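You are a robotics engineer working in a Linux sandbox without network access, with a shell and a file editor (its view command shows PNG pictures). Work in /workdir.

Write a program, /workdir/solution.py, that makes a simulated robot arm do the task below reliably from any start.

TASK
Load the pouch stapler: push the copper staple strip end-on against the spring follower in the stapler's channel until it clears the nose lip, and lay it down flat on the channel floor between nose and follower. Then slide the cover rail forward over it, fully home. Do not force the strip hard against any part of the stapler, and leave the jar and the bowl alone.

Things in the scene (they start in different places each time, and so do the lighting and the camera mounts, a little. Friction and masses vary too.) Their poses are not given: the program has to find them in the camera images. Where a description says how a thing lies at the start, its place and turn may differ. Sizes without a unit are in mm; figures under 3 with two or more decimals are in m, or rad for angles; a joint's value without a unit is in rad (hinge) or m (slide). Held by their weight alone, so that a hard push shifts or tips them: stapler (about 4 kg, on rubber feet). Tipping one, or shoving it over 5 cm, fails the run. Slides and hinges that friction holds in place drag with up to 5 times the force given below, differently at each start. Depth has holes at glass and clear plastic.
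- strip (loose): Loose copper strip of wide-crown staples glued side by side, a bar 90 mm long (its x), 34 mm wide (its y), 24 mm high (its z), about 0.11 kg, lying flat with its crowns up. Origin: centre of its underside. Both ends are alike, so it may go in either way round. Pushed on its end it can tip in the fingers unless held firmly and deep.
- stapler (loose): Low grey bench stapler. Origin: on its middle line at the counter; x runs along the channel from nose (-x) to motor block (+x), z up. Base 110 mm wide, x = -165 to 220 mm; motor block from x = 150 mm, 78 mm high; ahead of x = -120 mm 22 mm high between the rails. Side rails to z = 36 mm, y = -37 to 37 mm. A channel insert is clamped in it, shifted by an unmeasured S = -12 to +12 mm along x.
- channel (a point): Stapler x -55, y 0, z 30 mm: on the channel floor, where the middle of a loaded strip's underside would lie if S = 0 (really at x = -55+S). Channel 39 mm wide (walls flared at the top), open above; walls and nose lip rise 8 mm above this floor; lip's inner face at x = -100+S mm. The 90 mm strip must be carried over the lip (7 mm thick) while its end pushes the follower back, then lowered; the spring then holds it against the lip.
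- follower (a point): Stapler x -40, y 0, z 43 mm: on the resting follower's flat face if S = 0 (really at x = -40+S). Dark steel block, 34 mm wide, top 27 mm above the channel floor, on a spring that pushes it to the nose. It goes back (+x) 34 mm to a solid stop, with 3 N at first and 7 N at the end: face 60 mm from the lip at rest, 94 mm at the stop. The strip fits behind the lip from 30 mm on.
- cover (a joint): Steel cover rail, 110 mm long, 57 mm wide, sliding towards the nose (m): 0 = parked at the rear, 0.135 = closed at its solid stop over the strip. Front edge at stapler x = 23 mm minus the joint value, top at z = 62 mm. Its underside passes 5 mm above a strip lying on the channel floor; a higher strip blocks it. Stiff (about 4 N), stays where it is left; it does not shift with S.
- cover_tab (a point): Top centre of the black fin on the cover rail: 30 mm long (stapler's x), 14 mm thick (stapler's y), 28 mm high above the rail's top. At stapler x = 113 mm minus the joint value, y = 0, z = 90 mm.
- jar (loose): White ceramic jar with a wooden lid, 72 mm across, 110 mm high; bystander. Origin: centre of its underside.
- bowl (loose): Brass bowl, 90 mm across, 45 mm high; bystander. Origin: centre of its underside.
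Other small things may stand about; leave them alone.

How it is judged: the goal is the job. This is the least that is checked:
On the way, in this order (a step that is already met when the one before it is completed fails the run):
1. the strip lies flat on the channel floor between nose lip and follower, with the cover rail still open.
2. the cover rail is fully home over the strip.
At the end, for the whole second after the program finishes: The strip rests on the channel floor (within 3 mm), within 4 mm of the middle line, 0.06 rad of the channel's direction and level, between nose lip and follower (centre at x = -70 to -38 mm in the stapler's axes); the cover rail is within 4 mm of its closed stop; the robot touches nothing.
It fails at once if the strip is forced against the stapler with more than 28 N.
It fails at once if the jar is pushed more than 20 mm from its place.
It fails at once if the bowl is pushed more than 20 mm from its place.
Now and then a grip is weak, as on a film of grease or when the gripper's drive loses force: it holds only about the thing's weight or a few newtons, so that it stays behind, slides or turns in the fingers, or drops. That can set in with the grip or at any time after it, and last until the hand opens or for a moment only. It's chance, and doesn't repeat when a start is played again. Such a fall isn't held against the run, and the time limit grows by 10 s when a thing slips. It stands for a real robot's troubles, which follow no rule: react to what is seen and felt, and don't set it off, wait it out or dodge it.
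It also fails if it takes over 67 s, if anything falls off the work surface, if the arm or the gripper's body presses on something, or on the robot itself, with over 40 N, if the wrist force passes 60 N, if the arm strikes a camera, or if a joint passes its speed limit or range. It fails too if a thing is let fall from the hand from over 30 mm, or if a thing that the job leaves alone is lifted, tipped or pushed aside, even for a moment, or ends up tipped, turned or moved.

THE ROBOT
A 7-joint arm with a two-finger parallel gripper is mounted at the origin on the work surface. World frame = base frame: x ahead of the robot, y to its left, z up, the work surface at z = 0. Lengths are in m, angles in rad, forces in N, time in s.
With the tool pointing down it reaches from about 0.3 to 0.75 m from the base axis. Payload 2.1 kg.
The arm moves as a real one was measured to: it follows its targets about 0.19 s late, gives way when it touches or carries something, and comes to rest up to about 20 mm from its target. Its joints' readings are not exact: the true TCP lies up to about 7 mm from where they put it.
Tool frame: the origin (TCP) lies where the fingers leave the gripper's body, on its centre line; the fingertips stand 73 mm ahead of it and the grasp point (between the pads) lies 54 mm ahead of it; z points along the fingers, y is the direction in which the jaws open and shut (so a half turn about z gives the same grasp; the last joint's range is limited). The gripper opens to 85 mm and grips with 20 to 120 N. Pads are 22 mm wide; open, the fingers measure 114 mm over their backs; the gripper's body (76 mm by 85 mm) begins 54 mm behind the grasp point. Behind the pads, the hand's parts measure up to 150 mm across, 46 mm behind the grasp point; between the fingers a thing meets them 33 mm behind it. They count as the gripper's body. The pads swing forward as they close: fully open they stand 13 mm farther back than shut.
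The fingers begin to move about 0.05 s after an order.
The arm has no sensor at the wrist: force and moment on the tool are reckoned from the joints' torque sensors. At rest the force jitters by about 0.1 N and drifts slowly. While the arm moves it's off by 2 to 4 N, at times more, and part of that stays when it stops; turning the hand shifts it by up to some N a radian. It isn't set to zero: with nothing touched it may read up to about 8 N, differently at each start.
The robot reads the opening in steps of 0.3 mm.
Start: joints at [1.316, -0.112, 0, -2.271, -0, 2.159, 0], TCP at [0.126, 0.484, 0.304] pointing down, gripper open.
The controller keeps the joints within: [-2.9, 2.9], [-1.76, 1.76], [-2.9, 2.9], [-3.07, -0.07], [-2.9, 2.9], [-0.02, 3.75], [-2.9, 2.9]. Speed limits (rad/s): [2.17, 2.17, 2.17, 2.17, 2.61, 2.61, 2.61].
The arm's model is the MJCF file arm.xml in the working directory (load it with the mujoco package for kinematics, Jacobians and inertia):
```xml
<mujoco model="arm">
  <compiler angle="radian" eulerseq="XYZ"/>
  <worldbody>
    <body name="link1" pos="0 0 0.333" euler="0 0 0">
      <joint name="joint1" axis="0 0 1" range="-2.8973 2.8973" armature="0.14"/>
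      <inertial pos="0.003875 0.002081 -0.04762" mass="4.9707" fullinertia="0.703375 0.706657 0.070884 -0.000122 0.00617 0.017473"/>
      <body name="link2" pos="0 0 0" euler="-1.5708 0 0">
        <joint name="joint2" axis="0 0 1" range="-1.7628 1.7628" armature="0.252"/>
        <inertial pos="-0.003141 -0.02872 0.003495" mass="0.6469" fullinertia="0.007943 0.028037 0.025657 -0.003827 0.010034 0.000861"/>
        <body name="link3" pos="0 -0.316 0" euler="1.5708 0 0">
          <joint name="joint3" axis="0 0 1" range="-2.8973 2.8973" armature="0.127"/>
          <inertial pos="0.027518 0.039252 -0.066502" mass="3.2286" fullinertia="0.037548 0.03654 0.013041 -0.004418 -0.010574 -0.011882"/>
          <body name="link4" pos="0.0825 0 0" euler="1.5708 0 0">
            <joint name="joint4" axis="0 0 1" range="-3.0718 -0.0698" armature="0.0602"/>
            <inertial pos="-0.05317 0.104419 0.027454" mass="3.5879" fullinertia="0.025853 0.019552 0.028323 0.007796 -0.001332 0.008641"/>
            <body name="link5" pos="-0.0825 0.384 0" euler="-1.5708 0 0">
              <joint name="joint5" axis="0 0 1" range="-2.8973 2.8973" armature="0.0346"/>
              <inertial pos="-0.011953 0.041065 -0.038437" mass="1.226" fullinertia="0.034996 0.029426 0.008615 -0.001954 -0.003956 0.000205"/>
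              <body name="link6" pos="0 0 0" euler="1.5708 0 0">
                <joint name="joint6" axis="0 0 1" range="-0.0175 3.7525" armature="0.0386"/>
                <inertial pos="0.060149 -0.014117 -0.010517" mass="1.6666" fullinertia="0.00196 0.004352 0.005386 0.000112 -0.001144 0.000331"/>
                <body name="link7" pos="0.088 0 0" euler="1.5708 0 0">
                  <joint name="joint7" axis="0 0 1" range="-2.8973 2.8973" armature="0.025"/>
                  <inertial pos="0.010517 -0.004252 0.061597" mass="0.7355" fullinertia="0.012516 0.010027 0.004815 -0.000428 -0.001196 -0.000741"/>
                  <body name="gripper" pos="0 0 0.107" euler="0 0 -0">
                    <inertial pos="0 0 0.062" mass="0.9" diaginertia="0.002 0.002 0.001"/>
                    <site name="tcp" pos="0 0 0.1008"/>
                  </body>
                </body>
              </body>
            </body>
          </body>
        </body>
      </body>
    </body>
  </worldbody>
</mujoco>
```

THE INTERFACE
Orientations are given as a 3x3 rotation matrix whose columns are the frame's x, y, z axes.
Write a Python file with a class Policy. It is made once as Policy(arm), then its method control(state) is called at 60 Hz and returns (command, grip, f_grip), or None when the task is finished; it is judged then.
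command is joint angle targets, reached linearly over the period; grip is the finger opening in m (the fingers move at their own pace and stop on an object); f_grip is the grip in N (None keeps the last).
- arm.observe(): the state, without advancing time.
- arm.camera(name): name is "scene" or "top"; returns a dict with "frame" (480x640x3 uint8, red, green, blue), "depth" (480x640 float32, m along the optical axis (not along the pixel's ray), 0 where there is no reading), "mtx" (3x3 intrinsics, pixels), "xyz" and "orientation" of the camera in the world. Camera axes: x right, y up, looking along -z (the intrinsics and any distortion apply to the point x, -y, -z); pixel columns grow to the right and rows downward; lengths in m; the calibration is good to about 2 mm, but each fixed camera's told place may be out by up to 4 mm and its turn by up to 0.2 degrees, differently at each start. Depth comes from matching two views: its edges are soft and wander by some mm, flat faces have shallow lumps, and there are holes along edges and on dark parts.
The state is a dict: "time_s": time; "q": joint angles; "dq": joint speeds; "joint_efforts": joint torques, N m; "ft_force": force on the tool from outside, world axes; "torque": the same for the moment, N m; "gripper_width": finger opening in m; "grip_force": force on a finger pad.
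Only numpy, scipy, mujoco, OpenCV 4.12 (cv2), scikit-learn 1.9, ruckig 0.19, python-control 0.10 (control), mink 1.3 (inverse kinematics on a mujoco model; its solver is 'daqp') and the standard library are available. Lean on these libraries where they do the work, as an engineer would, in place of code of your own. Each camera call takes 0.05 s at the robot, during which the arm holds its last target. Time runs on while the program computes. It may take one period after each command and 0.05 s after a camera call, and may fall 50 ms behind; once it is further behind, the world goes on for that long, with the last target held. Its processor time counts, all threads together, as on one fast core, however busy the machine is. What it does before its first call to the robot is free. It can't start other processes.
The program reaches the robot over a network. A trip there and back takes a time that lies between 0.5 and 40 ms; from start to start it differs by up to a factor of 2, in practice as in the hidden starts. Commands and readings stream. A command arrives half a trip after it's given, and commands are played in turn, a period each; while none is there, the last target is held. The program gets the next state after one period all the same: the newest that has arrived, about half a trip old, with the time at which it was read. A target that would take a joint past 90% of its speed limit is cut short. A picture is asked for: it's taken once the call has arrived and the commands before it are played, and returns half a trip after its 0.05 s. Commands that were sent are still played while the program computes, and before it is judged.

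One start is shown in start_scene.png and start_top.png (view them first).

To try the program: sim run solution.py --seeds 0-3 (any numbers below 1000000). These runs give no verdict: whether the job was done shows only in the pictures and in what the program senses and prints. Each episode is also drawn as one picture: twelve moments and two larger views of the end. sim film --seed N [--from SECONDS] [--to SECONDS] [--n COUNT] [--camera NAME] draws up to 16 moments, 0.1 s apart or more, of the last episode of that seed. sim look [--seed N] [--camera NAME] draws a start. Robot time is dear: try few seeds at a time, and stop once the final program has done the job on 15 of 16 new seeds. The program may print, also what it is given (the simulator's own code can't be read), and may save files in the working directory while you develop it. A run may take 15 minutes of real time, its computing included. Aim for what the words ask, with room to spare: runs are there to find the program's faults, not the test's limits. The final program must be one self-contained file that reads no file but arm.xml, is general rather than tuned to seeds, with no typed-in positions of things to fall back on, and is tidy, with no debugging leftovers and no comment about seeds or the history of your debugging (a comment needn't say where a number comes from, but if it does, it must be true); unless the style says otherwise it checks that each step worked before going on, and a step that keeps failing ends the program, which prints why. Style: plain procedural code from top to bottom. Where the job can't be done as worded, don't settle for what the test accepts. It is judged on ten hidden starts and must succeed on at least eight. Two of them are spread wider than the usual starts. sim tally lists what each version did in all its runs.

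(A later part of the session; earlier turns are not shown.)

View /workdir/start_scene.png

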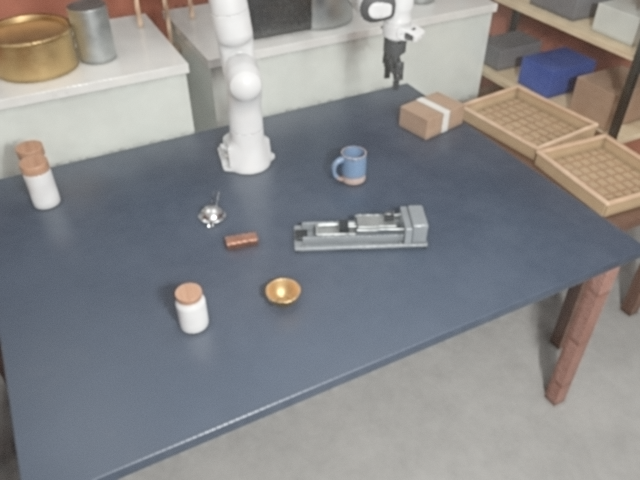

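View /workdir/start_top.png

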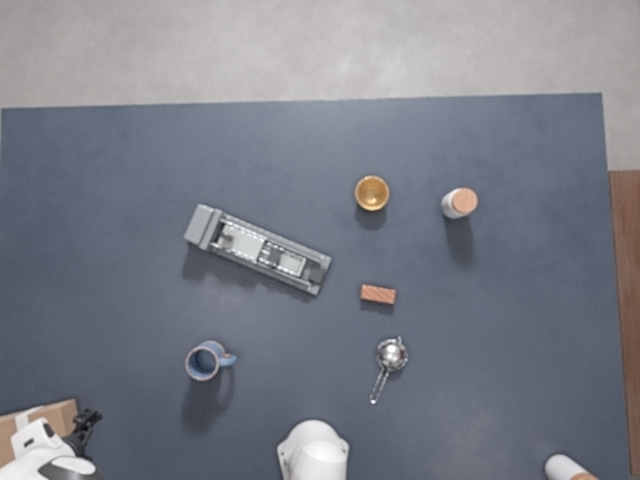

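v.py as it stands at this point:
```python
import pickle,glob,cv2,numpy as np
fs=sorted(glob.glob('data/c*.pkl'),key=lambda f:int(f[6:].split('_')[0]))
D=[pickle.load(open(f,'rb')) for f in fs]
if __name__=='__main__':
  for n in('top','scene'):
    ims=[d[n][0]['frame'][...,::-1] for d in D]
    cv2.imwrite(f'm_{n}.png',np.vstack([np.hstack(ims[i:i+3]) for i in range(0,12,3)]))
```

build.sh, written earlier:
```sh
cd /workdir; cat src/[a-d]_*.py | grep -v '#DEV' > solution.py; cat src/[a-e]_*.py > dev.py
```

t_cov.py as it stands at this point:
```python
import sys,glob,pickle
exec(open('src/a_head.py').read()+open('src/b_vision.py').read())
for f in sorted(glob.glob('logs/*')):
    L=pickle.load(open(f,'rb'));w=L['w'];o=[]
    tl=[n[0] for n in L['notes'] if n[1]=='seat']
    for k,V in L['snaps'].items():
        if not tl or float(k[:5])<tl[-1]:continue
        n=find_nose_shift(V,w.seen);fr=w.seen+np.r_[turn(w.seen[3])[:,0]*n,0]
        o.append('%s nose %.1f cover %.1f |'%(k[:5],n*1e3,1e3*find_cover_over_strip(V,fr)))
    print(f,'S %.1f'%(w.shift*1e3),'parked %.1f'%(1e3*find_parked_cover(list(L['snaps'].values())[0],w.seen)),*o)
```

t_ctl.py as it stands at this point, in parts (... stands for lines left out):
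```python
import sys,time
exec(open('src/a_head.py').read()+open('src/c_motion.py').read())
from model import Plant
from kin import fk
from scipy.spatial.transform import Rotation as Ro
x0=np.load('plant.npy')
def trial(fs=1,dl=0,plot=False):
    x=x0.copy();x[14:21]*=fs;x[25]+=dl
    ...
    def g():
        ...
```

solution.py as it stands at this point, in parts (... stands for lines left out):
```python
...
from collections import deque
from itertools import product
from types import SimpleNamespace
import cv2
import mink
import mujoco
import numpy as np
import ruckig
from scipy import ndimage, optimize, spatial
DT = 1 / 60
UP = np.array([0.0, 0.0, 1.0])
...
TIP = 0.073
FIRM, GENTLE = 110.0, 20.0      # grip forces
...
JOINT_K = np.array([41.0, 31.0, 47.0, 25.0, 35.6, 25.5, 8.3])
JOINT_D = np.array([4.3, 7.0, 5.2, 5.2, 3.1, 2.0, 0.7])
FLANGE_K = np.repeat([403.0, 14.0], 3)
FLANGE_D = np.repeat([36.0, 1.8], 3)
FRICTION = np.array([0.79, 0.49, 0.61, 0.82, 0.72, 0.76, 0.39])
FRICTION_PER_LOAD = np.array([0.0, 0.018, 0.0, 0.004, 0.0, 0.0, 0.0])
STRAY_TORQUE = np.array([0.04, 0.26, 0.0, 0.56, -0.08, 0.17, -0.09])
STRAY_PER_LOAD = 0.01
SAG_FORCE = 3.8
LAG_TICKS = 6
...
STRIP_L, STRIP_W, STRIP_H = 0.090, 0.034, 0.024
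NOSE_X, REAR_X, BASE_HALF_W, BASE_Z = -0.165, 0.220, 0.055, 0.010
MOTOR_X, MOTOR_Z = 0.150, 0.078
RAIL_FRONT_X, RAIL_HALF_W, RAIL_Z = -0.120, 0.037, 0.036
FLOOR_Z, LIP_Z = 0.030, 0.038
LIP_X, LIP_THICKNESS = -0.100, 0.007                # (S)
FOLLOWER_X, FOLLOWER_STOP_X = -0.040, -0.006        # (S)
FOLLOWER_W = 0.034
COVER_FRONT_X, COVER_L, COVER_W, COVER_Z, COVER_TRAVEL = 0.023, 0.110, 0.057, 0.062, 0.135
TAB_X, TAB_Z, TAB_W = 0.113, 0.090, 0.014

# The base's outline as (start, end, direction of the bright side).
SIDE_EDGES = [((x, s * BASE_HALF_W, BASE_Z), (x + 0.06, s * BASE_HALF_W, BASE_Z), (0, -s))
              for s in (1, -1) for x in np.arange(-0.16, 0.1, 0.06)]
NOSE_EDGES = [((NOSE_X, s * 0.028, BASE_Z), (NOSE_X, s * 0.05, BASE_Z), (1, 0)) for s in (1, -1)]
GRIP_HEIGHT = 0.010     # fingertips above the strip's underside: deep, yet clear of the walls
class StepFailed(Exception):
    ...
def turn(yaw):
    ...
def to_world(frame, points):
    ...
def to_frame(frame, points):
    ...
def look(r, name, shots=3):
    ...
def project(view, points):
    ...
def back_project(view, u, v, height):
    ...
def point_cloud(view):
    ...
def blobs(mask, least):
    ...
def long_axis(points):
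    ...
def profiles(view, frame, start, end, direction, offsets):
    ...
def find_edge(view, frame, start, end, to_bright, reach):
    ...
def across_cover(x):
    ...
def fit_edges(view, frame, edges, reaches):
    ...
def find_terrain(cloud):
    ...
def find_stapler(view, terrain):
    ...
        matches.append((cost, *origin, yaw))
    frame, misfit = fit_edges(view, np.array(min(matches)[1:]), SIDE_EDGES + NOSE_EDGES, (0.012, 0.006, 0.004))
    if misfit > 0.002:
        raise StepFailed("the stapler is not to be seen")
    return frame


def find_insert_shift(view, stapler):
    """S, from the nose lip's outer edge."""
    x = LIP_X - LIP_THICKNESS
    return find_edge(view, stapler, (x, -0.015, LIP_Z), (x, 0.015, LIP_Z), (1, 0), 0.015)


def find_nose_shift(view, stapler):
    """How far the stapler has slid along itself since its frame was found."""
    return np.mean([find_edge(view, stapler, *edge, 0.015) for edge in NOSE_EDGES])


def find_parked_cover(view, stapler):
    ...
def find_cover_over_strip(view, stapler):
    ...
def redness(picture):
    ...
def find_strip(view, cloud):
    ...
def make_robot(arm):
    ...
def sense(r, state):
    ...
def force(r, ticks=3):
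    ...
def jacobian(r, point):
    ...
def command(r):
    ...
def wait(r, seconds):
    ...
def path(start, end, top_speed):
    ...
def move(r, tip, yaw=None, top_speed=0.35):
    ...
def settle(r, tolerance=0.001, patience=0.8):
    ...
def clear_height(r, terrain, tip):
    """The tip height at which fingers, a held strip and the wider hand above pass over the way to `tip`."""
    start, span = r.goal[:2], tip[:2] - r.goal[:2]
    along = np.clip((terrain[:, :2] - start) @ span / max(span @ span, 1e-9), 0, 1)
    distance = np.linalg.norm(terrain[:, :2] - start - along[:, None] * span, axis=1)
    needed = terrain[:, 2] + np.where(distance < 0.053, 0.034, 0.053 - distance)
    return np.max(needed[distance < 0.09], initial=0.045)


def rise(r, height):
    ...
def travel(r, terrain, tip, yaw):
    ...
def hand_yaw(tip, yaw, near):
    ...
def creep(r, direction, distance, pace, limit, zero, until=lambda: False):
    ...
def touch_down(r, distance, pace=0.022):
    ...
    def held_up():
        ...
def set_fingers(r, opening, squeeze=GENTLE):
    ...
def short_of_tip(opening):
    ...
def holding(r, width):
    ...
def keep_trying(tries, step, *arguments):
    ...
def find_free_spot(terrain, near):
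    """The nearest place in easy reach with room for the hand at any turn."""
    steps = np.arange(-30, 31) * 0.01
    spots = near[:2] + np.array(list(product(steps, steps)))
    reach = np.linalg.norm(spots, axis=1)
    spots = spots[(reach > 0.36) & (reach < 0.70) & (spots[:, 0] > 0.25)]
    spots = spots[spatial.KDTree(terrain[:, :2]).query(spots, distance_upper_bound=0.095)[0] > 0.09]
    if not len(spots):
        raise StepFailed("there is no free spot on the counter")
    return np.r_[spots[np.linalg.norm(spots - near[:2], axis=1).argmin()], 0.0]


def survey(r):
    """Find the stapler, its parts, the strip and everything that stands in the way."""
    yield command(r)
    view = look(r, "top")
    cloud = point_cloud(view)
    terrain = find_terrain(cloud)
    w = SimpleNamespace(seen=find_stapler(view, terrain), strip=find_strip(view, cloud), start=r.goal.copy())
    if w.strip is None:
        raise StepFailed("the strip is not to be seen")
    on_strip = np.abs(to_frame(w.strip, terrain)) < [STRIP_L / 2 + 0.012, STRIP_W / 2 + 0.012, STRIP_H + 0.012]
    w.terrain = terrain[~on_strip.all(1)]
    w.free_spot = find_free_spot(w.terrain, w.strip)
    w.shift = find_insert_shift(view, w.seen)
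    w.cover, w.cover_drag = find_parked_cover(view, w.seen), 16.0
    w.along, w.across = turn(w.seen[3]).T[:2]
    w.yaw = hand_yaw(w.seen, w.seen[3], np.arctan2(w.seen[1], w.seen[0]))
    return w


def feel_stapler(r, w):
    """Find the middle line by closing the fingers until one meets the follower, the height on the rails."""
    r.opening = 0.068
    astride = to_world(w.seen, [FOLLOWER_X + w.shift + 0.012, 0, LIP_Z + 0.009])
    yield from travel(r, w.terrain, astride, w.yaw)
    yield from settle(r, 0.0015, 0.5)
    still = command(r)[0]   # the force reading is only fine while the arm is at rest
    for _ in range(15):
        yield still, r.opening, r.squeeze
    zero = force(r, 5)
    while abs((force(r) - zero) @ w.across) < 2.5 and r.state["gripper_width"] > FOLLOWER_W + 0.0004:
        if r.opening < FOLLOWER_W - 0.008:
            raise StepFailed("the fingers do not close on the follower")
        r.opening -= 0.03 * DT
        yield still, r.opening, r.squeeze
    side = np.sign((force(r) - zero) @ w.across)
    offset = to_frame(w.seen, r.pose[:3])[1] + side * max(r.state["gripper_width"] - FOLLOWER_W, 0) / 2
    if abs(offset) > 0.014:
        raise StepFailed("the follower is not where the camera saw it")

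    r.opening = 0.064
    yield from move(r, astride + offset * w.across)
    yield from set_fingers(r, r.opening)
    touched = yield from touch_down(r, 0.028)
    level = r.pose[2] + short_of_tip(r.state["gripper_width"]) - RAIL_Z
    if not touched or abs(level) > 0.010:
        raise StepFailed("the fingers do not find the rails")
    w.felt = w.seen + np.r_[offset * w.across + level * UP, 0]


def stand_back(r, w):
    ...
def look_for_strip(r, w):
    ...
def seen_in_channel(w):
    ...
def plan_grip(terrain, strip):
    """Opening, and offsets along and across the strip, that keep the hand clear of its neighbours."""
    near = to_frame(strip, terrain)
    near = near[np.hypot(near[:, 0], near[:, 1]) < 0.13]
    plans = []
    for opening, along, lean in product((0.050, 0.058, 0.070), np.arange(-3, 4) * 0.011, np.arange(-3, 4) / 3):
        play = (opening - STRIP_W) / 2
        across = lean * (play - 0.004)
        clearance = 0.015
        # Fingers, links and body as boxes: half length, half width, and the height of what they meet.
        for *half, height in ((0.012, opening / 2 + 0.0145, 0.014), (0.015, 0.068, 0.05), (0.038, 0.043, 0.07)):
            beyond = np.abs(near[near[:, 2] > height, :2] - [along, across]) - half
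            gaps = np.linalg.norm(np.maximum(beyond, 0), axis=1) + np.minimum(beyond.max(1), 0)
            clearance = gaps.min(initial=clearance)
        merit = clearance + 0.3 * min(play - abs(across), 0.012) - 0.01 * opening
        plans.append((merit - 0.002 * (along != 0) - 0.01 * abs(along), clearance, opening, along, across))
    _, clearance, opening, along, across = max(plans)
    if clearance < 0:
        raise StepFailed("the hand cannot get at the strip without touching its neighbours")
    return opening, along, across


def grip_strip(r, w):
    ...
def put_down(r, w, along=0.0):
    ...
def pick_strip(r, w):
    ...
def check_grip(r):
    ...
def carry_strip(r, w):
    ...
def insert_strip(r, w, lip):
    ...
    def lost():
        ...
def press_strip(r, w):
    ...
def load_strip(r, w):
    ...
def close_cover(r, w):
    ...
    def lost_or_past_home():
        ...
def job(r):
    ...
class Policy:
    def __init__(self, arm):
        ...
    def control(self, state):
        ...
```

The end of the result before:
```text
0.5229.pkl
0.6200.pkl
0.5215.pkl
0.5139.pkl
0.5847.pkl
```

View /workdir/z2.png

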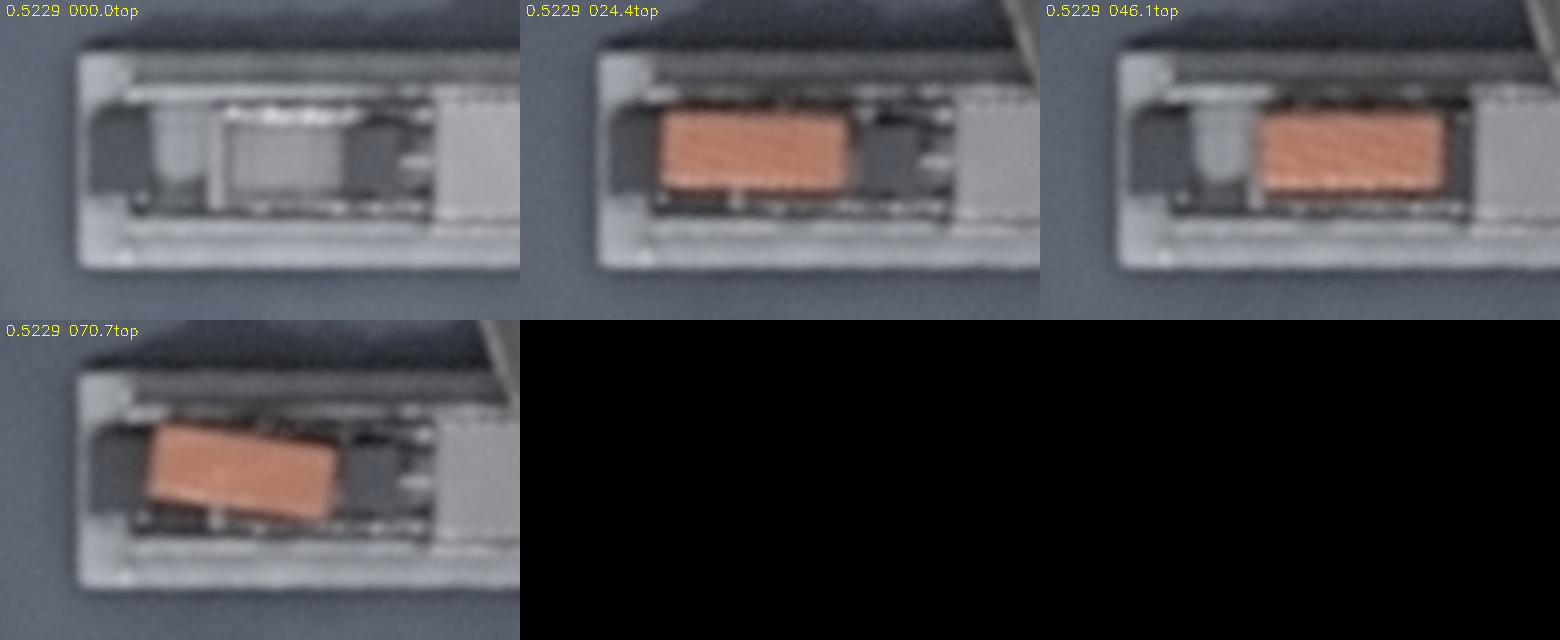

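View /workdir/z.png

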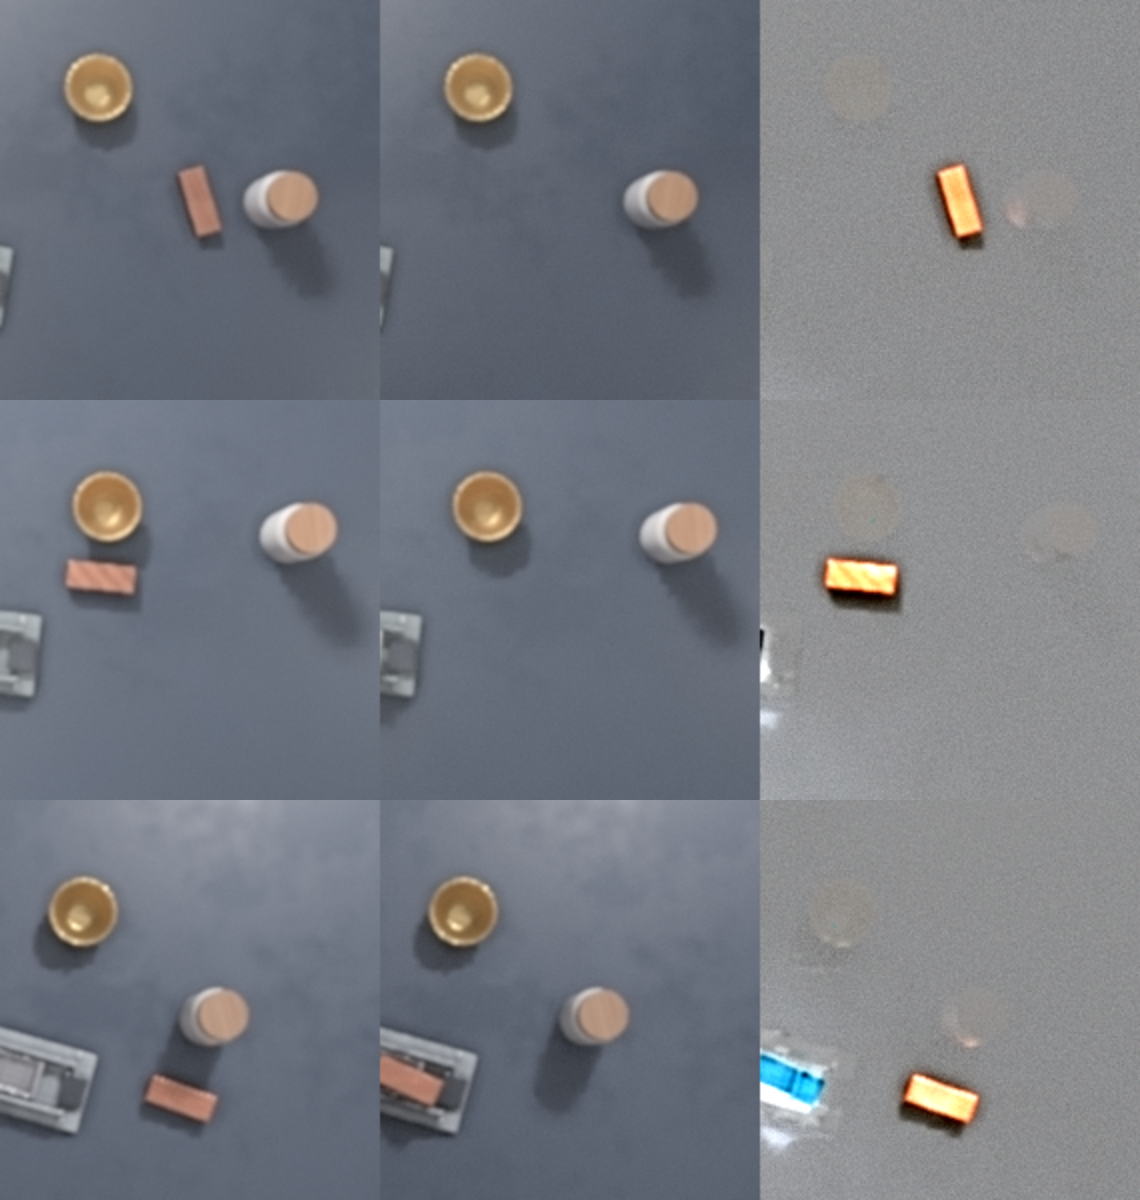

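```bash
cd /workdir; cat > t_s.py <<'E'
exec(open('dev.py').read())
from v import D
import glob,pickle
Vs=[_look(SimpleNamespace(arm=SimpleNamespace(camera=lambda n,it=iter(d['top']):next(it))),'top') for d in D]
for n in '6105 5139 5215 6200 5229'.split():Vs.append(list(pickle.load(open('logs/0.%s.pkl'%n,'rb'))['snaps'].values())[0])
for V in Vs:
    C=point_cloud(V);T=find_terrain(C);s=find_stapler(V,T);p=to_frame(s,T)
    k=(abs(p[:,1])<.02)&(p[:,0]>-.062)&(p[:,0]<.008)&(p[:,2]>.046)
    S0=p[k,0].mean()+.026;x=LIP_X-LIP_THICKNESS+S0
    S1=S0+find_edge(V,s,(x,-.015,LIP_Z),(x,.015,LIP_Z),(1,0),.007)
    o=[]
    for b in blobs(redness(V['frame'])>.055,400):
        h=np.nanmedian(C[ndimage.binary_erosion(b,iterations=3),2]) if np.isfinite(C[ndimage.binary_erosion(b,iterations=3),2]).any() else -1
        v,u=np.nonzero(b)
        if .012<h<.03 and 850<b.sum()<1200:z,zt,nm=.04,.014,'bowl'
        elif .095<h<.12 and b.sum()<800:z,zt,nm=.11,.05,'jar'
        else:continue
        c=back_project(V,u,v,z).mean(0);d=T[T[:,2]>zt,:2]-c[:2];d=d[np.hypot(*d.T)<.06]
        a=np.arctan2(*(V['xyz'][:2]-c[:2])[::-1])+np.linspace(-1.5,1.5,9);e=(d@np.array([np.cos(a),np.sin(a)])).max(0)*1e3
        o.append('%s %.0f..%.0f'%(nm,e.min(),e.max()))
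    print(k.sum(),np.array([S0,S1,find_insert_shift(V,s),p[k,1].mean()])*1e3,*o)
E
OMP_NUM_THREADS=1 python t_s.py
```

```text
151 [ 5.4811  6.4811  6.5    -0.6419] bowl 38..50 jar 32..36
122 [-4.1791 -5.6791 -5.5    -0.6953] bowl 38..44 jar 30..36
121 [5.1372 1.6372 1.5    1.4305] bowl 38..46 jar 29..35
118 [-10.6852 -10.6852 -10.5     -3.8226] bowl 38..45 jar 30..36
133 [-0.3102  1.1898  1.5    -1.5933] bowl 41..49 jar 31..37
149 [-12.3847 -11.3847 -11.5     -1.5339] bowl 38..51 jar 28..36
131 [13.3215 10.3215 10.      1.7698] bowl 39..50 jar 30..37
99 [-9.2685 -6.2685 -6.      2.2047] bowl 36..53 jar 31..37
110 [9.0214 7.5214 7.5    1.0989] bowl 37..46 jar 34..37
114 [5.1792 4.6792 4.5    0.1462] bowl 36..45 jar 32..36
114 [ 0.4639 -1.5361 -1.5    -1.5555] bowl 40..48 jar 30..37
106 [ -5.5075 -10.5075 -10.5      0.3732] bowl 40..47 jar 30..37
105 [-3.7597 -4.2597 -4.5     0.7852] bowl 33..49 jar 28..36
132 [ 1.9887  2.9887  3.     -2.6973] bowl 38..45 jar 32..36
112 [ 5.3566  6.8566  6.5    -2.5385] bowl 36..50 jar 32..35
113 [-1.2391 -0.7391 -0.5     0.1157] bowl 39..48 jar 29..35
132 [  9.0001  11.0001 -15.       1.9082] bowl 37..49 jar 29..37
```

```bash
cd /workdir; python - <<'E'
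s=open('src/b_vision.py').read()
i=s.index("def find_insert_shift");j=s.index("def find_nose_shift")
s=s[:i]+'''def find_insert_shift(view, terrain, stapler):
    """S, roughly from the follower's bump in the depth and then finely from the lip's outer edge."""
    x, y, z = to_frame(stapler, terrain).T
    bump = (np.abs(y) < 0.02) & (x > FOLLOWER_X - 0.022) & (x < COVER_FRONT_X - 0.015) & (z > LIP_Z + 0.008)
    if bump.sum() < 20:
        raise StepFailed("the follower is not to be seen")
    rough = np.clip(x[bump].mean() - FOLLOWER_X - FOLLOWER_L / 2, -0.0075, 0.0075)
    lip = LIP_X - LIP_THICKNESS + rough
    return rough + find_edge(view, stapler, (lip, -0.015, LIP_Z), (lip, 0.015, LIP_Z), (1, 0), 0.007)


'''+s[j:]
open('src/b_vision.py','w').write(s)
s=open('src/a_head.py').read()
s=s.replace("FOLLOWER_W = 0.034","FOLLOWER_L, FOLLOWER_W = 0.028, 0.034")
open('src/a_head.py','w').write(s)
s=open('src/c_motion.py').read()
s=s.replace("np.where(distance < 0.053, 0.034, 0.053 - distance)","np.where(distance < 0.057, 0.034, 0.057 - distance)").replace("needed[distance < 0.09], initial=0.045","needed[distance < 0.095], initial=0.062")
open('src/c_motion.py','w').write(s)
s=open('src/d_job.py').read()
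s=s.replace("find_insert_shift(view, w.seen)","find_insert_shift(view, terrain, w.seen)")
s=s.replace("distance_upper_bound=0.095)[0] > 0.09]","distance_upper_bound=0.11)[0] > 0.10]")
s=s.replace("        clearance = 0.015\n","        clearance = 0.022   # enough, though depth makes things look up to a centimetre too small\n").replace("if clearance < 0:","if clearance < 0.003:")
s=s.replace('''    while abs((force(r) - zero) @ w.across) < 2.5 and r.state["gripper_width"] > FOLLOWER_W + 0.0004:
''','''    while abs((force(r) - zero) @ w.across) < 2.5:
        if holding(r, FOLLOWER_W - 0.0016) and r.state["grip_force"] > 2.0:
            break
''').replace('''        if holding(r, FOLLOWER_W - 0.0016) and r.state["grip_force"] > 2.0:
            break
''','''        if r.state["gripper_width"] < FOLLOWER_W + 0.0004 and r.state["grip_force"] > 2.0:
            break   # both fingers touch
''')
open('src/d_job.py','w').write(s)
E
sh build.sh; sim run dev.py --seeds 166; cat solution.py
```

```text
seed 166: ran (32.37 s, 0.23 s of it while the program computed)
  peaks (forces smoothed over 0.04 s; joint_speed as a share of its limit): {'wrist_N': 22.2, 'joint_speed': 0.5}
  printed:
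      0.0 seen [ 0.5229 -0.0229  0.      1.3191] 0.011 [ 0.4797 -0.3096  0.      1.265 ] 0.0053 1.3191 [ 0.4597 -0.2996  0.    ]
      4.3 side -0.0054 0.0436 -2.8346 1.1807
      5.7 rails 0.0025
      0.0 plan 0.022 0.07 0.0 0.0093
      9.9 gripped 0.0312 111.8916 0.0018 False 0.0
     13.0 lip 0.0004 True 114.2193
     17.0 stop [0.0019 0.0009 0.0044] -12.4231 112.1398
     18.2 floor [ 0.002  -0.0001  0.0004] [-13.0814   0.3826   2.6343]
     19.5 eased 0.005 [3.9299 0.3348 0.4017]
     21.6 seat 0.0 4.0109
     23.5 strip [-0.0002  0.0007 -0.0015] 0.0092 [ 0.5112 -0.0656  0.0285  1.3282]
     28.6 home True 13.561 0.0016 [19.6406  1.5429  8.1147] 0.0111 110.6162
     30.9 cover 0.134 0.0
    Done: the strip is loaded and the cover is home.
    log 0.5229
seed 166 drawn, picture: /workdir/pics/film_35_166.png
1 run
"""Load the staple strip into the stapler, then slide the cover rail home.

The top camera finds things to within about a centimetre. Touch supplies the rest: the rails give
the height, the follower's side the middle line, the follower's stop the place along the channel.
The job is a generator (see `job`) that yields one robot command per control period.
"""
from collections import deque
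from itertools import product
from types import SimpleNamespace

import cv2
import mink
import mujoco
import numpy as np
import ruckig
from scipy import ndimage, optimize, spatial

DT = 1 / 60
UP = np.array([0.0, 0.0, 1.0])

# Hand. "Tip" is the point on the tool's axis that the fingertips reach when shut.
TIP = 0.073
FIRM, GENTLE = 110.0, 20.0      # grip forces

# The arm's servo as a spring and damper with dry friction and a dead time, fitted to test moves.
JOINT_K = np.array([41.0, 31.0, 47.0, 25.0, 35.6, 25.5, 8.3])
JOINT_D = np.array([4.3, 7.0, 5.2, 5.2, 3.1, 2.0, 0.7])
FLANGE_K = np.repeat([403.0, 14.0], 3)
FLANGE_D = np.repeat([36.0, 1.8], 3)
FRICTION = np.array([0.79, 0.49, 0.61, 0.82, 0.72, 0.76, 0.39])
FRICTION_PER_LOAD = np.array([0.0, 0.018, 0.0, 0.004, 0.0, 0.0, 0.0])
STRAY_TORQUE = np.array([0.04, 0.26, 0.0, 0.56, -0.08, 0.17, -0.09])
STRAY_PER_LOAD = 0.01
SAG_FORCE = 3.8
LAG_TICKS = 6

# Strip, and stapler in its own axes; x values marked (S) move with the channel insert.
STRIP_L, STRIP_W, STRIP_H = 0.090, 0.034, 0.024
NOSE_X, REAR_X, BASE_HALF_W, BASE_Z = -0.165, 0.220, 0.055, 0.010
MOTOR_X, MOTOR_Z = 0.150, 0.078
RAIL_FRONT_X, RAIL_HALF_W, RAIL_Z = -0.120, 0.037, 0.036
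FLOOR_Z, LIP_Z = 0.030, 0.038
LIP_X, LIP_THICKNESS = -0.100, 0.007                # (S)
FOLLOWER_X, FOLLOWER_STOP_X = -0.040, -0.006        # (S)
FOLLOWER_L, FOLLOWER_W = 0.028, 0.034
COVER_FRONT_X, COVER_L, COVER_W, COVER_Z, COVER_TRAVEL = 0.023, 0.110, 0.057, 0.062, 0.135
TAB_X, TAB_Z, TAB_W = 0.113, 0.090, 0.014

# The base's outline as (start, end, direction of the bright side).
SIDE_EDGES = [((x, s * BASE_HALF_W, BASE_Z), (x + 0.06, s * BASE_HALF_W, BASE_Z), (0, -s))
              for s in (1, -1) for x in np.arange(-0.16, 0.1, 0.06)]
NOSE_EDGES = [((NOSE_X, s * 0.028, BASE_Z), (NOSE_X, s * 0.05, BASE_Z), (1, 0)) for s in (1, -1)]

GRIP_HEIGHT = 0.010     # fingertips above the strip's underside: deep, yet clear of the walls


class StepFailed(Exception):
    """A step did not do what it should."""


def turn(yaw):
    c, s = np.cos(yaw), np.sin(yaw)
    return np.array([[c, -s, 0.0], [s, c, 0.0], [0.0, 0.0, 1.0]])


def to_world(frame, points):
    """A frame is (x, y, z, yaw)."""
    return np.asarray(points) @ turn(frame[3]).T + frame[:3]


def to_frame(frame, points):
    return (np.asarray(points) - frame[:3]) @ turn(frame[3])


# ---------------------------------------------------------------- vision

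def look(r, name, shots=3):
    """Several pictures from one camera, averaged."""
    pictures = [r.arm.camera(name) for _ in range(shots)]
    depths = np.array([p["depth"] for p in pictures])
    return dict(pictures[0],
                frame=np.mean([p["frame"] for p in pictures], axis=0, dtype=np.float32),
                depth=depths.sum(0) / np.maximum((depths > 0).sum(0), 1))


def project(view, points):
    x, y, z = np.moveaxis((points - view["xyz"]) @ view["orientation"], -1, 0)
    k = view["mtx"]
    return np.stack([k[0, 2] - k[0, 0] * x / z, k[1, 2] + k[1, 1] * y / z], axis=-1)


def back_project(view, u, v, height):
    """Where the rays through pixels (u, v) are at the given height."""
    k = view["mtx"]
    rays = np.stack([(u - k[0, 2]) / k[0, 0], (k[1, 2] - v) / k[1, 1], -np.ones(u.shape)], axis=-1)
    rays = rays @ view["orientation"].T
    return view["xyz"] + rays * ((height - view["xyz"][2]) / rays[..., 2])[..., None]


def point_cloud(view):
    """A world point for each pixel, levelled on the work surface; NaN where unseen or out of reach."""
    v, u = np.indices(view["depth"].shape)
    ground = back_project(view, u, v, 0.0)
    ground_depth = (view["xyz"] - ground) @ view["orientation"][:, 2]
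    height = view["xyz"][2] * (1 - view["depth"] / ground_depth)
    radius = np.hypot(ground[..., 0], ground[..., 1])
    valid = (view["depth"] > 0) & (ground[..., 0] > 0.1) & (radius > 0.2) & (radius < 0.95)
    terms, levels = np.c_[ground[valid][::9, :2], np.ones(len(ground[valid][::9]))], height[valid][::9]
    plane = np.zeros(3)
    for band in (0.02, 0.008, 0.006):
        flat = np.abs(levels - terms @ plane) < band
        plane = np.linalg.lstsq(terms[flat], levels[flat], rcond=None)[0]
    height -= ground[..., :2] @ plane[:2] + plane[2]
    cloud = ground + (view["xyz"] - ground) * (height / view["xyz"][2])[..., None]
    cloud[~valid] = np.nan
    return cloud


def blobs(mask, least):
    count, labels, stats, _ = cv2.connectedComponentsWithStats(mask.astype(np.uint8))
    return [labels == i for i in range(1, count) if stats[i, cv2.CC_STAT_AREA] >= least]


def long_axis(points):
    """Level frame at the points' centre with x along their longest extent."""
    spread = np.cov(points[:, :2].T)
    return np.r_[points[:, :2].mean(0), 0.0, 0.5 * np.arctan2(2 * spread[0, 1], spread[0, 0] - spread[1, 1])]


def profiles(view, frame, start, end, direction, offsets):
    """Colours along lines that cross a segment: an array of line, offset and channel."""
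    points = np.linspace(start, end, 15)[:, None] + offsets[:, None] * np.r_[direction, 0.0]
    pixels = project(view, to_world(frame, points)).astype(np.float32)
    return cv2.remap(view["frame"], pixels, None, cv2.INTER_CUBIC)


def find_edge(view, frame, start, end, to_bright, reach):
    """How far the dark-to-bright edge near a segment lies from it, along `to_bright`."""
    offsets = np.arange(-reach - 0.002, reach + 0.0021, 0.0005)
    green = profiles(view, frame, start, end, to_bright, offsets)[..., 1]
    contrast = ndimage.gaussian_filter1d(np.median(green[:, 8:] - green[:, :-8], axis=0), 1.5)
    return offsets[4 + contrast.argmax()]


def across_cover(x):
    return (x, -0.022, COVER_Z), (x, 0.022, COVER_Z)


def fit_edges(view, frame, edges, reaches):
    """Move a frame so that its model edges lie on those in the picture; also gives the typical misfit."""
    slopes = np.array([[n[0], n[1], (a[0] + b[0]) / 2 * n[1] - (a[1] + b[1]) / 2 * n[0]] for a, b, n in edges])
    for reach in reaches:
        found = np.array([find_edge(view, frame, *edge, reach) for edge in edges])
        fit = optimize.least_squares(lambda d: slopes @ d - found, np.zeros(3), loss="soft_l1",
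                                     f_scale=0.001, x_scale=[1, 1, 10], gtol=1e-13)
        frame = np.r_[to_world(frame, [*fit.x[:2], 0.0]), frame[3] + fit.x[2]]
    return frame, np.median(np.abs(fit.fun))


def find_terrain(cloud):
    """Points on everything that stands on the counter."""
    heights = cv2.medianBlur(np.nan_to_num(cloud[..., 2]).astype(np.float32), 3)
    return cloud[(heights > 0.010) & (heights < 0.15) & (np.abs(cloud[..., 2] - heights) < 0.008)]


def find_stapler(view, terrain):
    """The stapler's frame, roughly from its height profile and then finely from its base's outline."""
    cell, size = 0.005, 300
    x, y = np.meshgrid(np.arange(NOSE_X, REAR_X, cell) + cell / 2,
                       np.arange(-BASE_HALF_W, BASE_HALF_W, cell) + cell / 2)
    on_cover = (x > COVER_FRONT_X) & (x < COVER_FRONT_X + COVER_L) & (np.abs(y) < COVER_W / 2)
    on_rails = (x > RAIL_FRONT_X) & (np.abs(y) < RAIL_HALF_W)
    model = np.select([x > MOTOR_X, on_cover, on_rails], [MOTOR_Z, COVER_Z, RAIL_Z], BASE_Z).astype(np.float32)
    matches = []
    for yaw in np.radians(np.arange(0, 360, 3)):
        frame = np.r_[np.median(terrain[:, :2], axis=0), 0.0, yaw]
        frame[:3] = to_world(frame, [-size * cell / 2, -size * cell / 2, 0])
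        cells = np.clip(to_frame(frame, terrain)[:, :2] / cell, 0, size - 1).astype(int)
        heights = np.zeros((size, size), np.float32)
        heights[cells[:, 1], cells[:, 0]] = terrain[:, 2]
        cost, _, corner, _ = cv2.minMaxLoc(cv2.matchTemplate(heights, model, cv2.TM_SQDIFF))
        origin = to_world(frame, [corner[0] * cell - NOSE_X, corner[1] * cell + BASE_HALF_W, 0])
        matches.append((cost, *origin, yaw))
    frame, misfit = fit_edges(view, np.array(min(matches)[1:]), SIDE_EDGES + NOSE_EDGES, (0.012, 0.006, 0.004))
    if misfit > 0.002:
        raise StepFailed("the stapler is not to be seen")
    return frame


def find_insert_shift(view, terrain, stapler):
    """S, roughly from the follower's bump in the depth and then finely from the lip's outer edge."""
    x, y, z = to_frame(stapler, terrain).T
    bump = (np.abs(y) < 0.02) & (x > FOLLOWER_X - 0.022) & (x < COVER_FRONT_X - 0.015) & (z > LIP_Z + 0.008)
    if bump.sum() < 20:
        raise StepFailed("the follower is not to be seen")
    rough = np.clip(x[bump].mean() - FOLLOWER_X - FOLLOWER_L / 2, -0.0075, 0.0075)
    lip = LIP_X - LIP_THICKNESS + rough
    return rough + find_edge(view, stapler, (lip, -0.015, LIP_Z), (lip, 0.015, LIP_Z), (1, 0), 0.007)


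def find_nose_shift(view, stapler):
    """How far the stapler has slid along itself since its frame was found."""
    return np.mean([find_edge(view, stapler, *edge, 0.015) for edge in NOSE_EDGES])


def find_parked_cover(view, stapler):
    """The cover's travel near its parked place, from its two ends."""
    front = find_edge(view, stapler, *across_cover(COVER_FRONT_X), (1, 0), 0.015)
    rear = find_edge(view, stapler, *across_cover(COVER_FRONT_X + COVER_L), (-1, 0), 0.015)
    return (rear - front) / 2


def find_cover_over_strip(view, stapler):
    """The cover's travel on a loaded stapler, where it is the only long stretch that is bright and not red."""
    x = np.arange(COVER_FRONT_X - COVER_TRAVEL - 0.018, COVER_FRONT_X + 0.036, 0.001)
    red, _, blue = np.median(profiles(view, stapler, *across_cover(0.0), (1, 0), x), axis=0).T
    steel = np.maximum(blue - 2 * np.maximum(red - blue, 0), blue.min())
    windows = np.lib.stride_tricks.sliding_window_view(steel, 40)
    step = np.median(windows[:, 10:], axis=1) + windows[:, 10:14].mean(1) - 2 * windows[:, :10].mean(1)
    front = x[10 + step.argmax()]
    if front > LIP_X + 0.02:
        return COVER_FRONT_X - front
    # Nearly home, the front edge merges with the lip; the rear edge is clear of the arm by then.
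    return COVER_FRONT_X - front + find_edge(view, stapler, *across_cover(front + COVER_L), (-1, 0), 0.012)


def redness(picture):
    return (picture[..., 0] - picture[..., 2]) / (picture.sum(-1) + 30)


def find_strip(view, cloud):
    """The strip's frame: that of the low reddish patch most like it in length and width, or None."""
    best, best_misfit = None, 0.022
    for blob in blobs((redness(view["frame"]) > 0.055) & ~(cloud[..., 2] > 0.1), 200):
        heights = cloud[ndimage.binary_erosion(blob, iterations=3), 2]
        if np.isfinite(heights).sum() < 30:
            continue
        top = max(np.nanmedian(heights), STRIP_H)
        v, u = np.nonzero(blob)
        points = back_project(view, u, v, top - STRIP_H / 2)
        frame = long_axis(points)
        length, width = np.sqrt(12) * to_frame(frame, points)[:, :2].std(0)
        misfit = np.hypot(length - STRIP_L, width - STRIP_W)
        if misfit < best_misfit:
            frame[2] = top - STRIP_H if top > STRIP_H + 0.0045 else 0.0   # any less is depth noise
            best, best_misfit = frame, misfit
    return best


# ---------------------------------------------------------------- motion

def make_robot(arm):
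    model = mujoco.MjModel.from_xml_path("arm.xml")
    state = arm.observe()
    r = SimpleNamespace(arm=arm, model=model, data=mujoco.MjData(model), state=state)
    r.plan = mink.Configuration(model, state["q"])
    r.tool_task = mink.FrameTask("tcp", "site", position_cost=1.0, orientation_cost=0.5)
    r.elbow_task = mink.PostureTask(model, cost=[0, 0, 0.03, 0, 0, 0, 0])
    r.elbow_task.set_target(np.zeros(7))
    r.limits = [mink.ConfigurationLimit(model, min_distance_from_limits=0.08)]
    r.planned = deque([state["q"]] * (LAG_TICKS + 2), maxlen=LAG_TICKS + 2)
    r.forces = deque(maxlen=12)
    sense(r, state)
    r.goal = r.pose.copy()                          # where the tip should be: x, y, z, yaw
    r.trim = np.r_[SAG_FORCE * UP, np.zeros(3)]     # integral term, as a wrench at the tip
    r.presses = []                                  # (direction, force) held instead of a position
    r.opening, r.squeeze = state["gripper_width"], GENTLE
    return r


def sense(r, state):
    """Take in a new reading."""
    r.state = state
    r.data.qpos[:] = state["q"]
    mujoco.mj_forward(r.model, r.data)
    axes = r.data.site("tcp").xmat.reshape(3, 3)
    r.pose = np.r_[r.data.site("tcp").xpos + TIP * axes[:, 2], np.arctan2(axes[1, 0], axes[0, 0])]
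    r.forces.append(state["ft_force"])


def force(r, ticks=3):
    return np.mean(list(r.forces)[-ticks:], axis=0)


def jacobian(r, point):
    jac = np.zeros((6, 7))
    mujoco.mj_jac(r.model, r.data, jac[:3], jac[3:], point, r.model.body("gripper").id)
    return jac


def command(r):
    """One period's command: the planned joints, offset so that the soft servo really follows them."""
    pointing_down = mink.SO3.from_matrix(turn(r.goal[3]) * [1, -1, -1])
    r.tool_task.set_target(mink.SE3.from_rotation_and_translation(pointing_down, r.goal[:3] + TIP * UP))
    for _ in range(2):
        step = mink.solve_ik(r.plan, [r.tool_task, r.elbow_task], DT, "daqp", 1e-6, limits=r.limits)
        r.plan.integrate_inplace(step, DT)
    r.planned.append(r.plan.q)
    before, now, after = r.planned[-3], r.planned[-2], r.planned[-1]
    velocity = (after - before) / (2 * DT)
    acceleration = (after - 2 * now + before) / DT**2
    error = r.planned[0] - r.state["q"]

    at_flange, at_tip = jacobian(r, r.data.body("gripper").xpos), jacobian(r, r.pose[:3])
    stiffness = np.diag(JOINT_K) + at_flange.T * FLANGE_K @ at_flange
< truncated lines 326-430 >
...E):
    """Order an opening and wait until the fingers have stopped."""
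    r.opening, r.squeeze = opening, squeeze
    widths = deque(maxlen=6)
    yield from wait(r, 0.1)
    for _ in range(round(1.5 / DT)):
        widths.append(r.state["gripper_width"])
        if len(widths) == widths.maxlen and np.ptp(widths) < 0.0004:
            return
        yield command(r)


# ---------------------------------------------------------------- the job
# `w` is what is known of the scene. `w.seen` is the stapler's frame by the top camera, `w.felt` the
# same frame by the arm's own readings; their difference corrects whatever else the camera finds.

def short_of_tip(opening):
    """How far the fingertips stand back from the tip; the pads swing forward on links as they close."""
    return 0.0572 - np.sqrt(0.0575**2 - (opening / 2 - 0.0057)**2)


def holding(r, width):
    """Whether the fingers are shut on a thing this wide; they flex a little under load."""
    return -0.005 < r.state["gripper_width"] - width < 0.002


def keep_trying(tries, step, *arguments):
    """Run a step until it works; its last failure ends the job."""
    for left in reversed(range(tries)):
        try:
            return (yield from step(*arguments))
        except StepFailed as reason:
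            if not left:
                raise
            print(f"Trying again: {reason}")


def find_free_spot(terrain, near):
    """The nearest place in easy reach with room for the hand at any turn."""
    steps = np.arange(-30, 31) * 0.01
    spots = near[:2] + np.array(list(product(steps, steps)))
    reach = np.linalg.norm(spots, axis=1)
    spots = spots[(reach > 0.36) & (reach < 0.70) & (spots[:, 0] > 0.25)]
    spots = spots[spatial.KDTree(terrain[:, :2]).query(spots, distance_upper_bound=0.11)[0] > 0.10]
    if not len(spots):
        raise StepFailed("there is no free spot on the counter")
    return np.r_[spots[np.linalg.norm(spots - near[:2], axis=1).argmin()], 0.0]


def survey(r):
    """Find the stapler, its parts, the strip and everything that stands in the way."""
    yield command(r)
    view = look(r, "top")
    cloud = point_cloud(view)
    terrain = find_terrain(cloud)
    w = SimpleNamespace(seen=find_stapler(view, terrain), strip=find_strip(view, cloud), start=r.goal.copy())
    if w.strip is None:
        raise StepFailed("the strip is not to be seen")
    on_strip = np.abs(to_frame(w.strip, terrain)) < [STRIP_L / 2 + 0.012, STRIP_W / 2 + 0.012, STRIP_H + 0.012]
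    w.terrain = terrain[~on_strip.all(1)]
    w.free_spot = find_free_spot(w.terrain, w.strip)
    w.shift = find_insert_shift(view, terrain, w.seen)
    w.cover, w.cover_drag = find_parked_cover(view, w.seen), 16.0
    w.along, w.across = turn(w.seen[3]).T[:2]
    w.yaw = hand_yaw(w.seen, w.seen[3], np.arctan2(w.seen[1], w.seen[0]))
    return w


def feel_stapler(r, w):
    """Find the middle line by closing the fingers until one meets the follower, the height on the rails."""
    r.opening = 0.068
    astride = to_world(w.seen, [FOLLOWER_X + w.shift + 0.012, 0, LIP_Z + 0.009])
    yield from travel(r, w.terrain, astride, w.yaw)
    yield from settle(r, 0.0015, 0.5)
    still = command(r)[0]   # the force reading is only fine while the arm is at rest
    for _ in range(15):
        yield still, r.opening, r.squeeze
    zero = force(r, 5)
    while abs((force(r) - zero) @ w.across) < 2.5:
        if r.state["gripper_width"] < FOLLOWER_W + 0.0004 and r.state["grip_force"] > 2.0:
            break   # both fingers touch
        if r.opening < FOLLOWER_W - 0.008:
            raise StepFailed("the fingers do not close on the follower")
        r.opening -= 0.03 * DT
        yield still, r.opening, r.squeeze
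    side = np.sign((force(r) - zero) @ w.across)
    offset = to_frame(w.seen, r.pose[:3])[1] + side * max(r.state["gripper_width"] - FOLLOWER_W, 0) / 2
    if abs(offset) > 0.014:
        raise StepFailed("the follower is not where the camera saw it")

    r.opening = 0.064
    yield from move(r, astride + offset * w.across)
    yield from set_fingers(r, r.opening)
    touched = yield from touch_down(r, 0.028)
    level = r.pose[2] + short_of_tip(r.state["gripper_width"]) - RAIL_Z
    if not touched or abs(level) > 0.010:
        raise StepFailed("the fingers do not find the rails")
    w.felt = w.seen + np.r_[offset * w.across + level * UP, 0]


def stand_back(r, w):
    """Hover over the stapler's rear, where the top camera sees past the arm, and look."""
    over = to_world(w.felt, [TAB_X, 0, TAB_Z + 0.03])
    yield from rise(r, over[2])
    yield from travel(r, w.terrain, over, w.yaw)
    yield from wait(r, 0.1)
    return look(r, "top", 2)


def look_for_strip(r, w):
    """Find the strip afresh; if the arm hides it, from where the arm started."""
    view = yield from stand_back(r, w)
    w.strip = find_strip(view, point_cloud(view))
    if w.strip is None:
        yield from travel(r, w.terrain, w.start[:3], w.start[3])
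        view = look(r, "top")
        w.strip = find_strip(view, point_cloud(view))
    if w.strip is None:
        raise StepFailed("the strip is not to be seen")


def seen_in_channel(w):
    x, y, z = to_frame(w.seen, w.strip[:3]) - [LIP_X + w.shift + STRIP_L / 2, 0, FLOOR_Z]
    return abs(x) < 0.009 and abs(y) < 0.007 and abs(z) < 0.008 and abs(np.sin(w.strip[3] - w.seen[3])) < 0.15


def plan_grip(terrain, strip):
    """Opening, and offsets along and across the strip, that keep the hand clear of its neighbours."""
    near = to_frame(strip, terrain)
    near = near[np.hypot(near[:, 0], near[:, 1]) < 0.13]
    plans = []
    for opening, along, lean in product((0.050, 0.058, 0.070), np.arange(-3, 4) * 0.011, np.arange(-3, 4) / 3):
        play = (opening - STRIP_W) / 2
        across = lean * (play - 0.004)
        clearance = 0.022   # enough, though depth makes things look up to a centimetre too small
        # Fingers, links and body as boxes: half length, half width, and the height of what they meet.
        for *half, height in ((0.012, opening / 2 + 0.0145, 0.014), (0.015, 0.068, 0.05), (0.038, 0.043, 0.07)):
            beyond = np.abs(near[near[:, 2] > height, :2] - [along, across]) - half
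            gaps = np.linalg.norm(np.maximum(beyond, 0), axis=1) + np.minimum(beyond.max(1), 0)
            clearance = gaps.min(initial=clearance)
        merit = clearance + 0.3 * min(play - abs(across), 0.012) - 0.01 * opening
        plans.append((merit - 0.002 * (along != 0) - 0.01 * abs(along), clearance, opening, along, across))
    _, clearance, opening, along, across = max(plans)
    if clearance < 0.003:
        raise StepFailed("the hand cannot get at the strip without touching its neighbours")
    return opening, along, across


def grip_strip(r, w):
    """Come down astride the strip and grip it; returns how far from its middle, along the hand's x."""
    if not 0.28 < np.hypot(*w.strip[:2]) < 0.77:
        raise StepFailed("the strip lies out of reach")
    strip = np.r_[w.strip[:3], hand_yaw(w.strip, w.strip[3], w.yaw)]
    opening, along, across = plan_grip(w.terrain, strip)
    strip += w.felt - w.seen
    r.opening, r.squeeze = opening, GENTLE
    above = STRIP_H + 0.002 + 0.008 * (w.strip[2] > 0)
    depth = GRIP_HEIGHT - short_of_tip(STRIP_W)
    for aside in np.copysign(0.006, across) * np.array([0, -1, 1]):   # step aside if a finger lands on something
        yield from travel(r, w.terrain, to_world(strip, [along, across + aside, above]), strip[3])
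        blocked = yield from touch_down(r, above - depth, 0.03)
        if not blocked or r.pose[2] < strip[2] + depth + 0.003:
            break
        yield from rise(r, strip[2] + above)
    else:
        raise StepFailed("there is no room for the fingers beside the strip")
    if blocked:
        yield from rise(r, r.pose[2] + short_of_tip(opening))
    yield from settle(r, 0.001, 0.5)
    yield from set_fingers(r, 0.0, FIRM)
    if not holding(r, STRIP_W):
        width = r.state["gripper_width"]
        yield from set_fingers(r, opening)
        raise StepFailed(f"the fingers shut to {width * 1000:.0f} mm, not on a strip lying flat")
    return along


def put_down(r, w, along=0.0):
    """Lay the held strip on the free spot; True if it did not hang askew, so that its place is known."""
    w.strip = np.r_[w.free_spot, hand_yaw(w.free_spot, r.goal[3], r.goal[3])]
    yield from travel(r, w.terrain, to_world(w.strip + w.felt - w.seen, [along, 0, 0.045]), w.strip[3])
    yield from touch_down(r, 0.045 - GRIP_HEIGHT + 0.002, 0.03)
    known = holding(r, STRIP_W) and r.pose[2] < w.felt[2] + GRIP_HEIGHT + 0.010
    yield from set_fingers(r, 0.058)
    return known


def pick_strip(r, w):
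    """Take the strip by its middle. One that is propped up or hemmed in is first moved to the free spot."""
    along = yield from grip_strip(r, w)
    if along != 0 or w.strip[2] > 0:
        yield from rise(r, w.strip[2] + 0.05)
        if not holding(r, STRIP_W):
            raise StepFailed("the strip stayed behind")
        if not (yield from put_down(r, w, along)):
            raise StepFailed("the strip shifted while being moved to the free spot")
        yield from grip_strip(r, w)


def check_grip(r):
    if not holding(r, STRIP_W):
        raise StepFailed("the strip slipped out of the fingers")
    if r.state["grip_force"] < FIRM / 2:
        raise StepFailed("the grip has gone slack")


def carry_strip(r, w):
    """Bring the strip over the lip, short of the follower, and check by touch that it still sits right."""
    on_lip = LIP_Z + GRIP_HEIGHT
    tip = to_world(w.felt, [FOLLOWER_X + w.shift - 0.018 - STRIP_L / 2, 0, on_lip + 0.022])
    yield from rise(r, clear_height(r, w.terrain, tip))
    check_grip(r)
    yield from travel(r, w.terrain, tip, w.yaw)
    check_grip(r)
    touched = yield from touch_down(r, 0.036)
    check_grip(r)
    if not (touched and -0.0035 < to_frame(w.felt, r.pose[:3])[2] - on_lip < 0.005):
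        raise StepFailed("the strip has shifted in the fingers")
    lip = r.pose[2]
    yield from move(r, np.r_[tip[:2], lip + 0.004])
    yield from settle(r)
    return lip


def insert_strip(r, w, lip):
    """Push the follower to its stop, lower the strip behind the lip, ease it back onto the lip, let go."""
    def lost():
        return not holding(r, STRIP_W)

    zero, unloaded = force(r, 8), r.trim.copy()
    if not (yield from creep(r, w.along, 0.034, 0.03, 12.0, zero, lost)):
        yield from creep(r, w.along, 0.038, 0.017, 12.0, zero, lost)
    r.trim = unloaded.copy()
    if lost():
        raise StepFailed("the strip slipped out of the fingers")

    r.goal[:3] += w.along * (w.along @ (r.pose[:3] - r.goal[:3]))
    r.presses = [(w.along, 10.0)]
    floor = lip - (LIP_Z - FLOOR_Z)
    yield from wait(r, 0.15)
    yield from creep(r, -UP, 0.024, 0.014, 10.0, zero, lambda: r.pose[2] < floor + 0.0006)
    lowered = r.pose[2] < floor + 0.004

    # Let go only once the fingers no longer hold the spring, or it would shoot a badly placed strip out.
    deepest = r.pose[:3] @ w.along
    for amount in np.linspace(10.0, 0.0, 30):
        r.presses = [(w.along, amount)]
        yield command(r)
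    r.presses = []
    yield from creep(r, -w.along, FOLLOWER_STOP_X - FOLLOWER_X + 0.002, 0.022, 3.5, zero)
    caught = deepest - r.pose[:3] @ w.along < 0.008
    r.trim = unloaded
    yield from wait(r, 0.1)
    yield from set_fingers(r, 0.050)
    if not (lowered and caught):
        raise StepFailed("the strip did not go down behind the lip")


def press_strip(r, w):
    """Press the strip onto the floor with the fingertips; True if its top is then at the right height."""
    top = to_world(w.felt, [LIP_X + w.shift + STRIP_L / 2, 0, FLOOR_Z + STRIP_H])
    yield from rise(r, top[2] + 0.009)
    r.opening = 0.008
    yield from move(r, top + 0.009 * UP)
    yield from set_fingers(r, r.opening)
    zero = force(r, 8)
    yield from creep(r, -UP, 0.025, 0.014, 10.0, zero,
                     lambda: r.pose[2] < top[2] + 0.0008 and (force(r) - zero)[2] > 4.0)
    return abs(r.pose[2] - top[2]) < 0.002


def load_strip(r, w):
    """One try at getting the strip from wherever it lies onto the channel floor."""
    trouble = "the strip does not lie flat in the channel"
    seated = False
    try:
        yield from pick_strip(r, w)
        lip = yield from carry_strip(r, w)
        yield from insert_strip(r, w, lip)
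        seated = yield from press_strip(r, w)
    except StepFailed as reason:
        trouble = str(reason)
        if holding(r, STRIP_W) and (yield from put_down(r, w)):
            raise
    yield from look_for_strip(r, w)
    if seen_in_channel(w) and not seated:
        yield from travel(r, w.terrain, w.strip[:3] + (STRIP_H + 0.02) * UP, w.yaw)
        seated = yield from press_strip(r, w)
        yield from look_for_strip(r, w)
    if not (seated and seen_in_channel(w)):
        raise StepFailed(trouble)


def close_cover(r, w):
    """One try at pulling the cover by its tab until it meets its stop."""
    r.opening, r.squeeze = 0.040, GENTLE
    yield from travel(r, w.terrain, to_world(w.felt, [TAB_X - w.cover, 0, COVER_Z + 0.010]), w.yaw)
    yield from settle(r, 0.0015, 0.5)
    zero, unloaded = force(r, 8), r.trim.copy()
    way = COVER_TRAVEL - w.cover
    home = r.pose[:3] @ w.along - way
    yield from set_fingers(r, 0.0, FIRM)

    def lost_or_past_home():
        return not holding(r, TAB_W) or r.pose[:3] @ w.along < home - 0.006

    r.presses = [(-UP, 8.0), (w.across, 0.0)]   # bearing down helps the stapler's feet to hold
    ended = way > 0.012 and (yield from creep(r, -w.along, way - 0.012, 0.06, 28.0, zero, lost_or_past_home))
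    if not ended:
        if way > 0.06:
            w.cover_drag = (force(r, 12) - zero) @ w.along
        yield from creep(r, -w.along, 0.06, 0.018, min(w.cover_drag + 6, 28.0), zero, lost_or_past_home)
    stop_felt = not lost_or_past_home()
    r.goal[:3], r.trim, r.presses = r.pose[:3], unloaded, []
    yield from wait(r, 0.25)
    yield from set_fingers(r, 0.040)

    view = yield from stand_back(r, w)
    dragged = find_nose_shift(view, w.seen)
    w.seen[:3] += dragged * w.along
    w.felt[:3] += dragged * w.along
    w.cover = find_cover_over_strip(view, w.seen)
    if w.cover < COVER_TRAVEL - 0.0035 or not (stop_felt or dragged < -0.002):
        raise StepFailed("the cover is not against its stop")


def job(r):
    w = yield from keep_trying(3, survey, r)
    yield from keep_trying(2, feel_stapler, r, w)
    yield from keep_trying(6, load_strip, r, w)
    yield from keep_trying(4, close_cover, r, w)
    print("Done: the strip is loaded and the cover is home.")


class Policy:
    def __init__(self, arm):
        self.robot = make_robot(arm)
        self.steps = job(self.robot)

    def control(self, state):
        sense(self.robot, state)
        try:
            return next(self.steps, None)
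        except StepFailed as reason:
            print(f"Giving up: {reason}")
            return None
```

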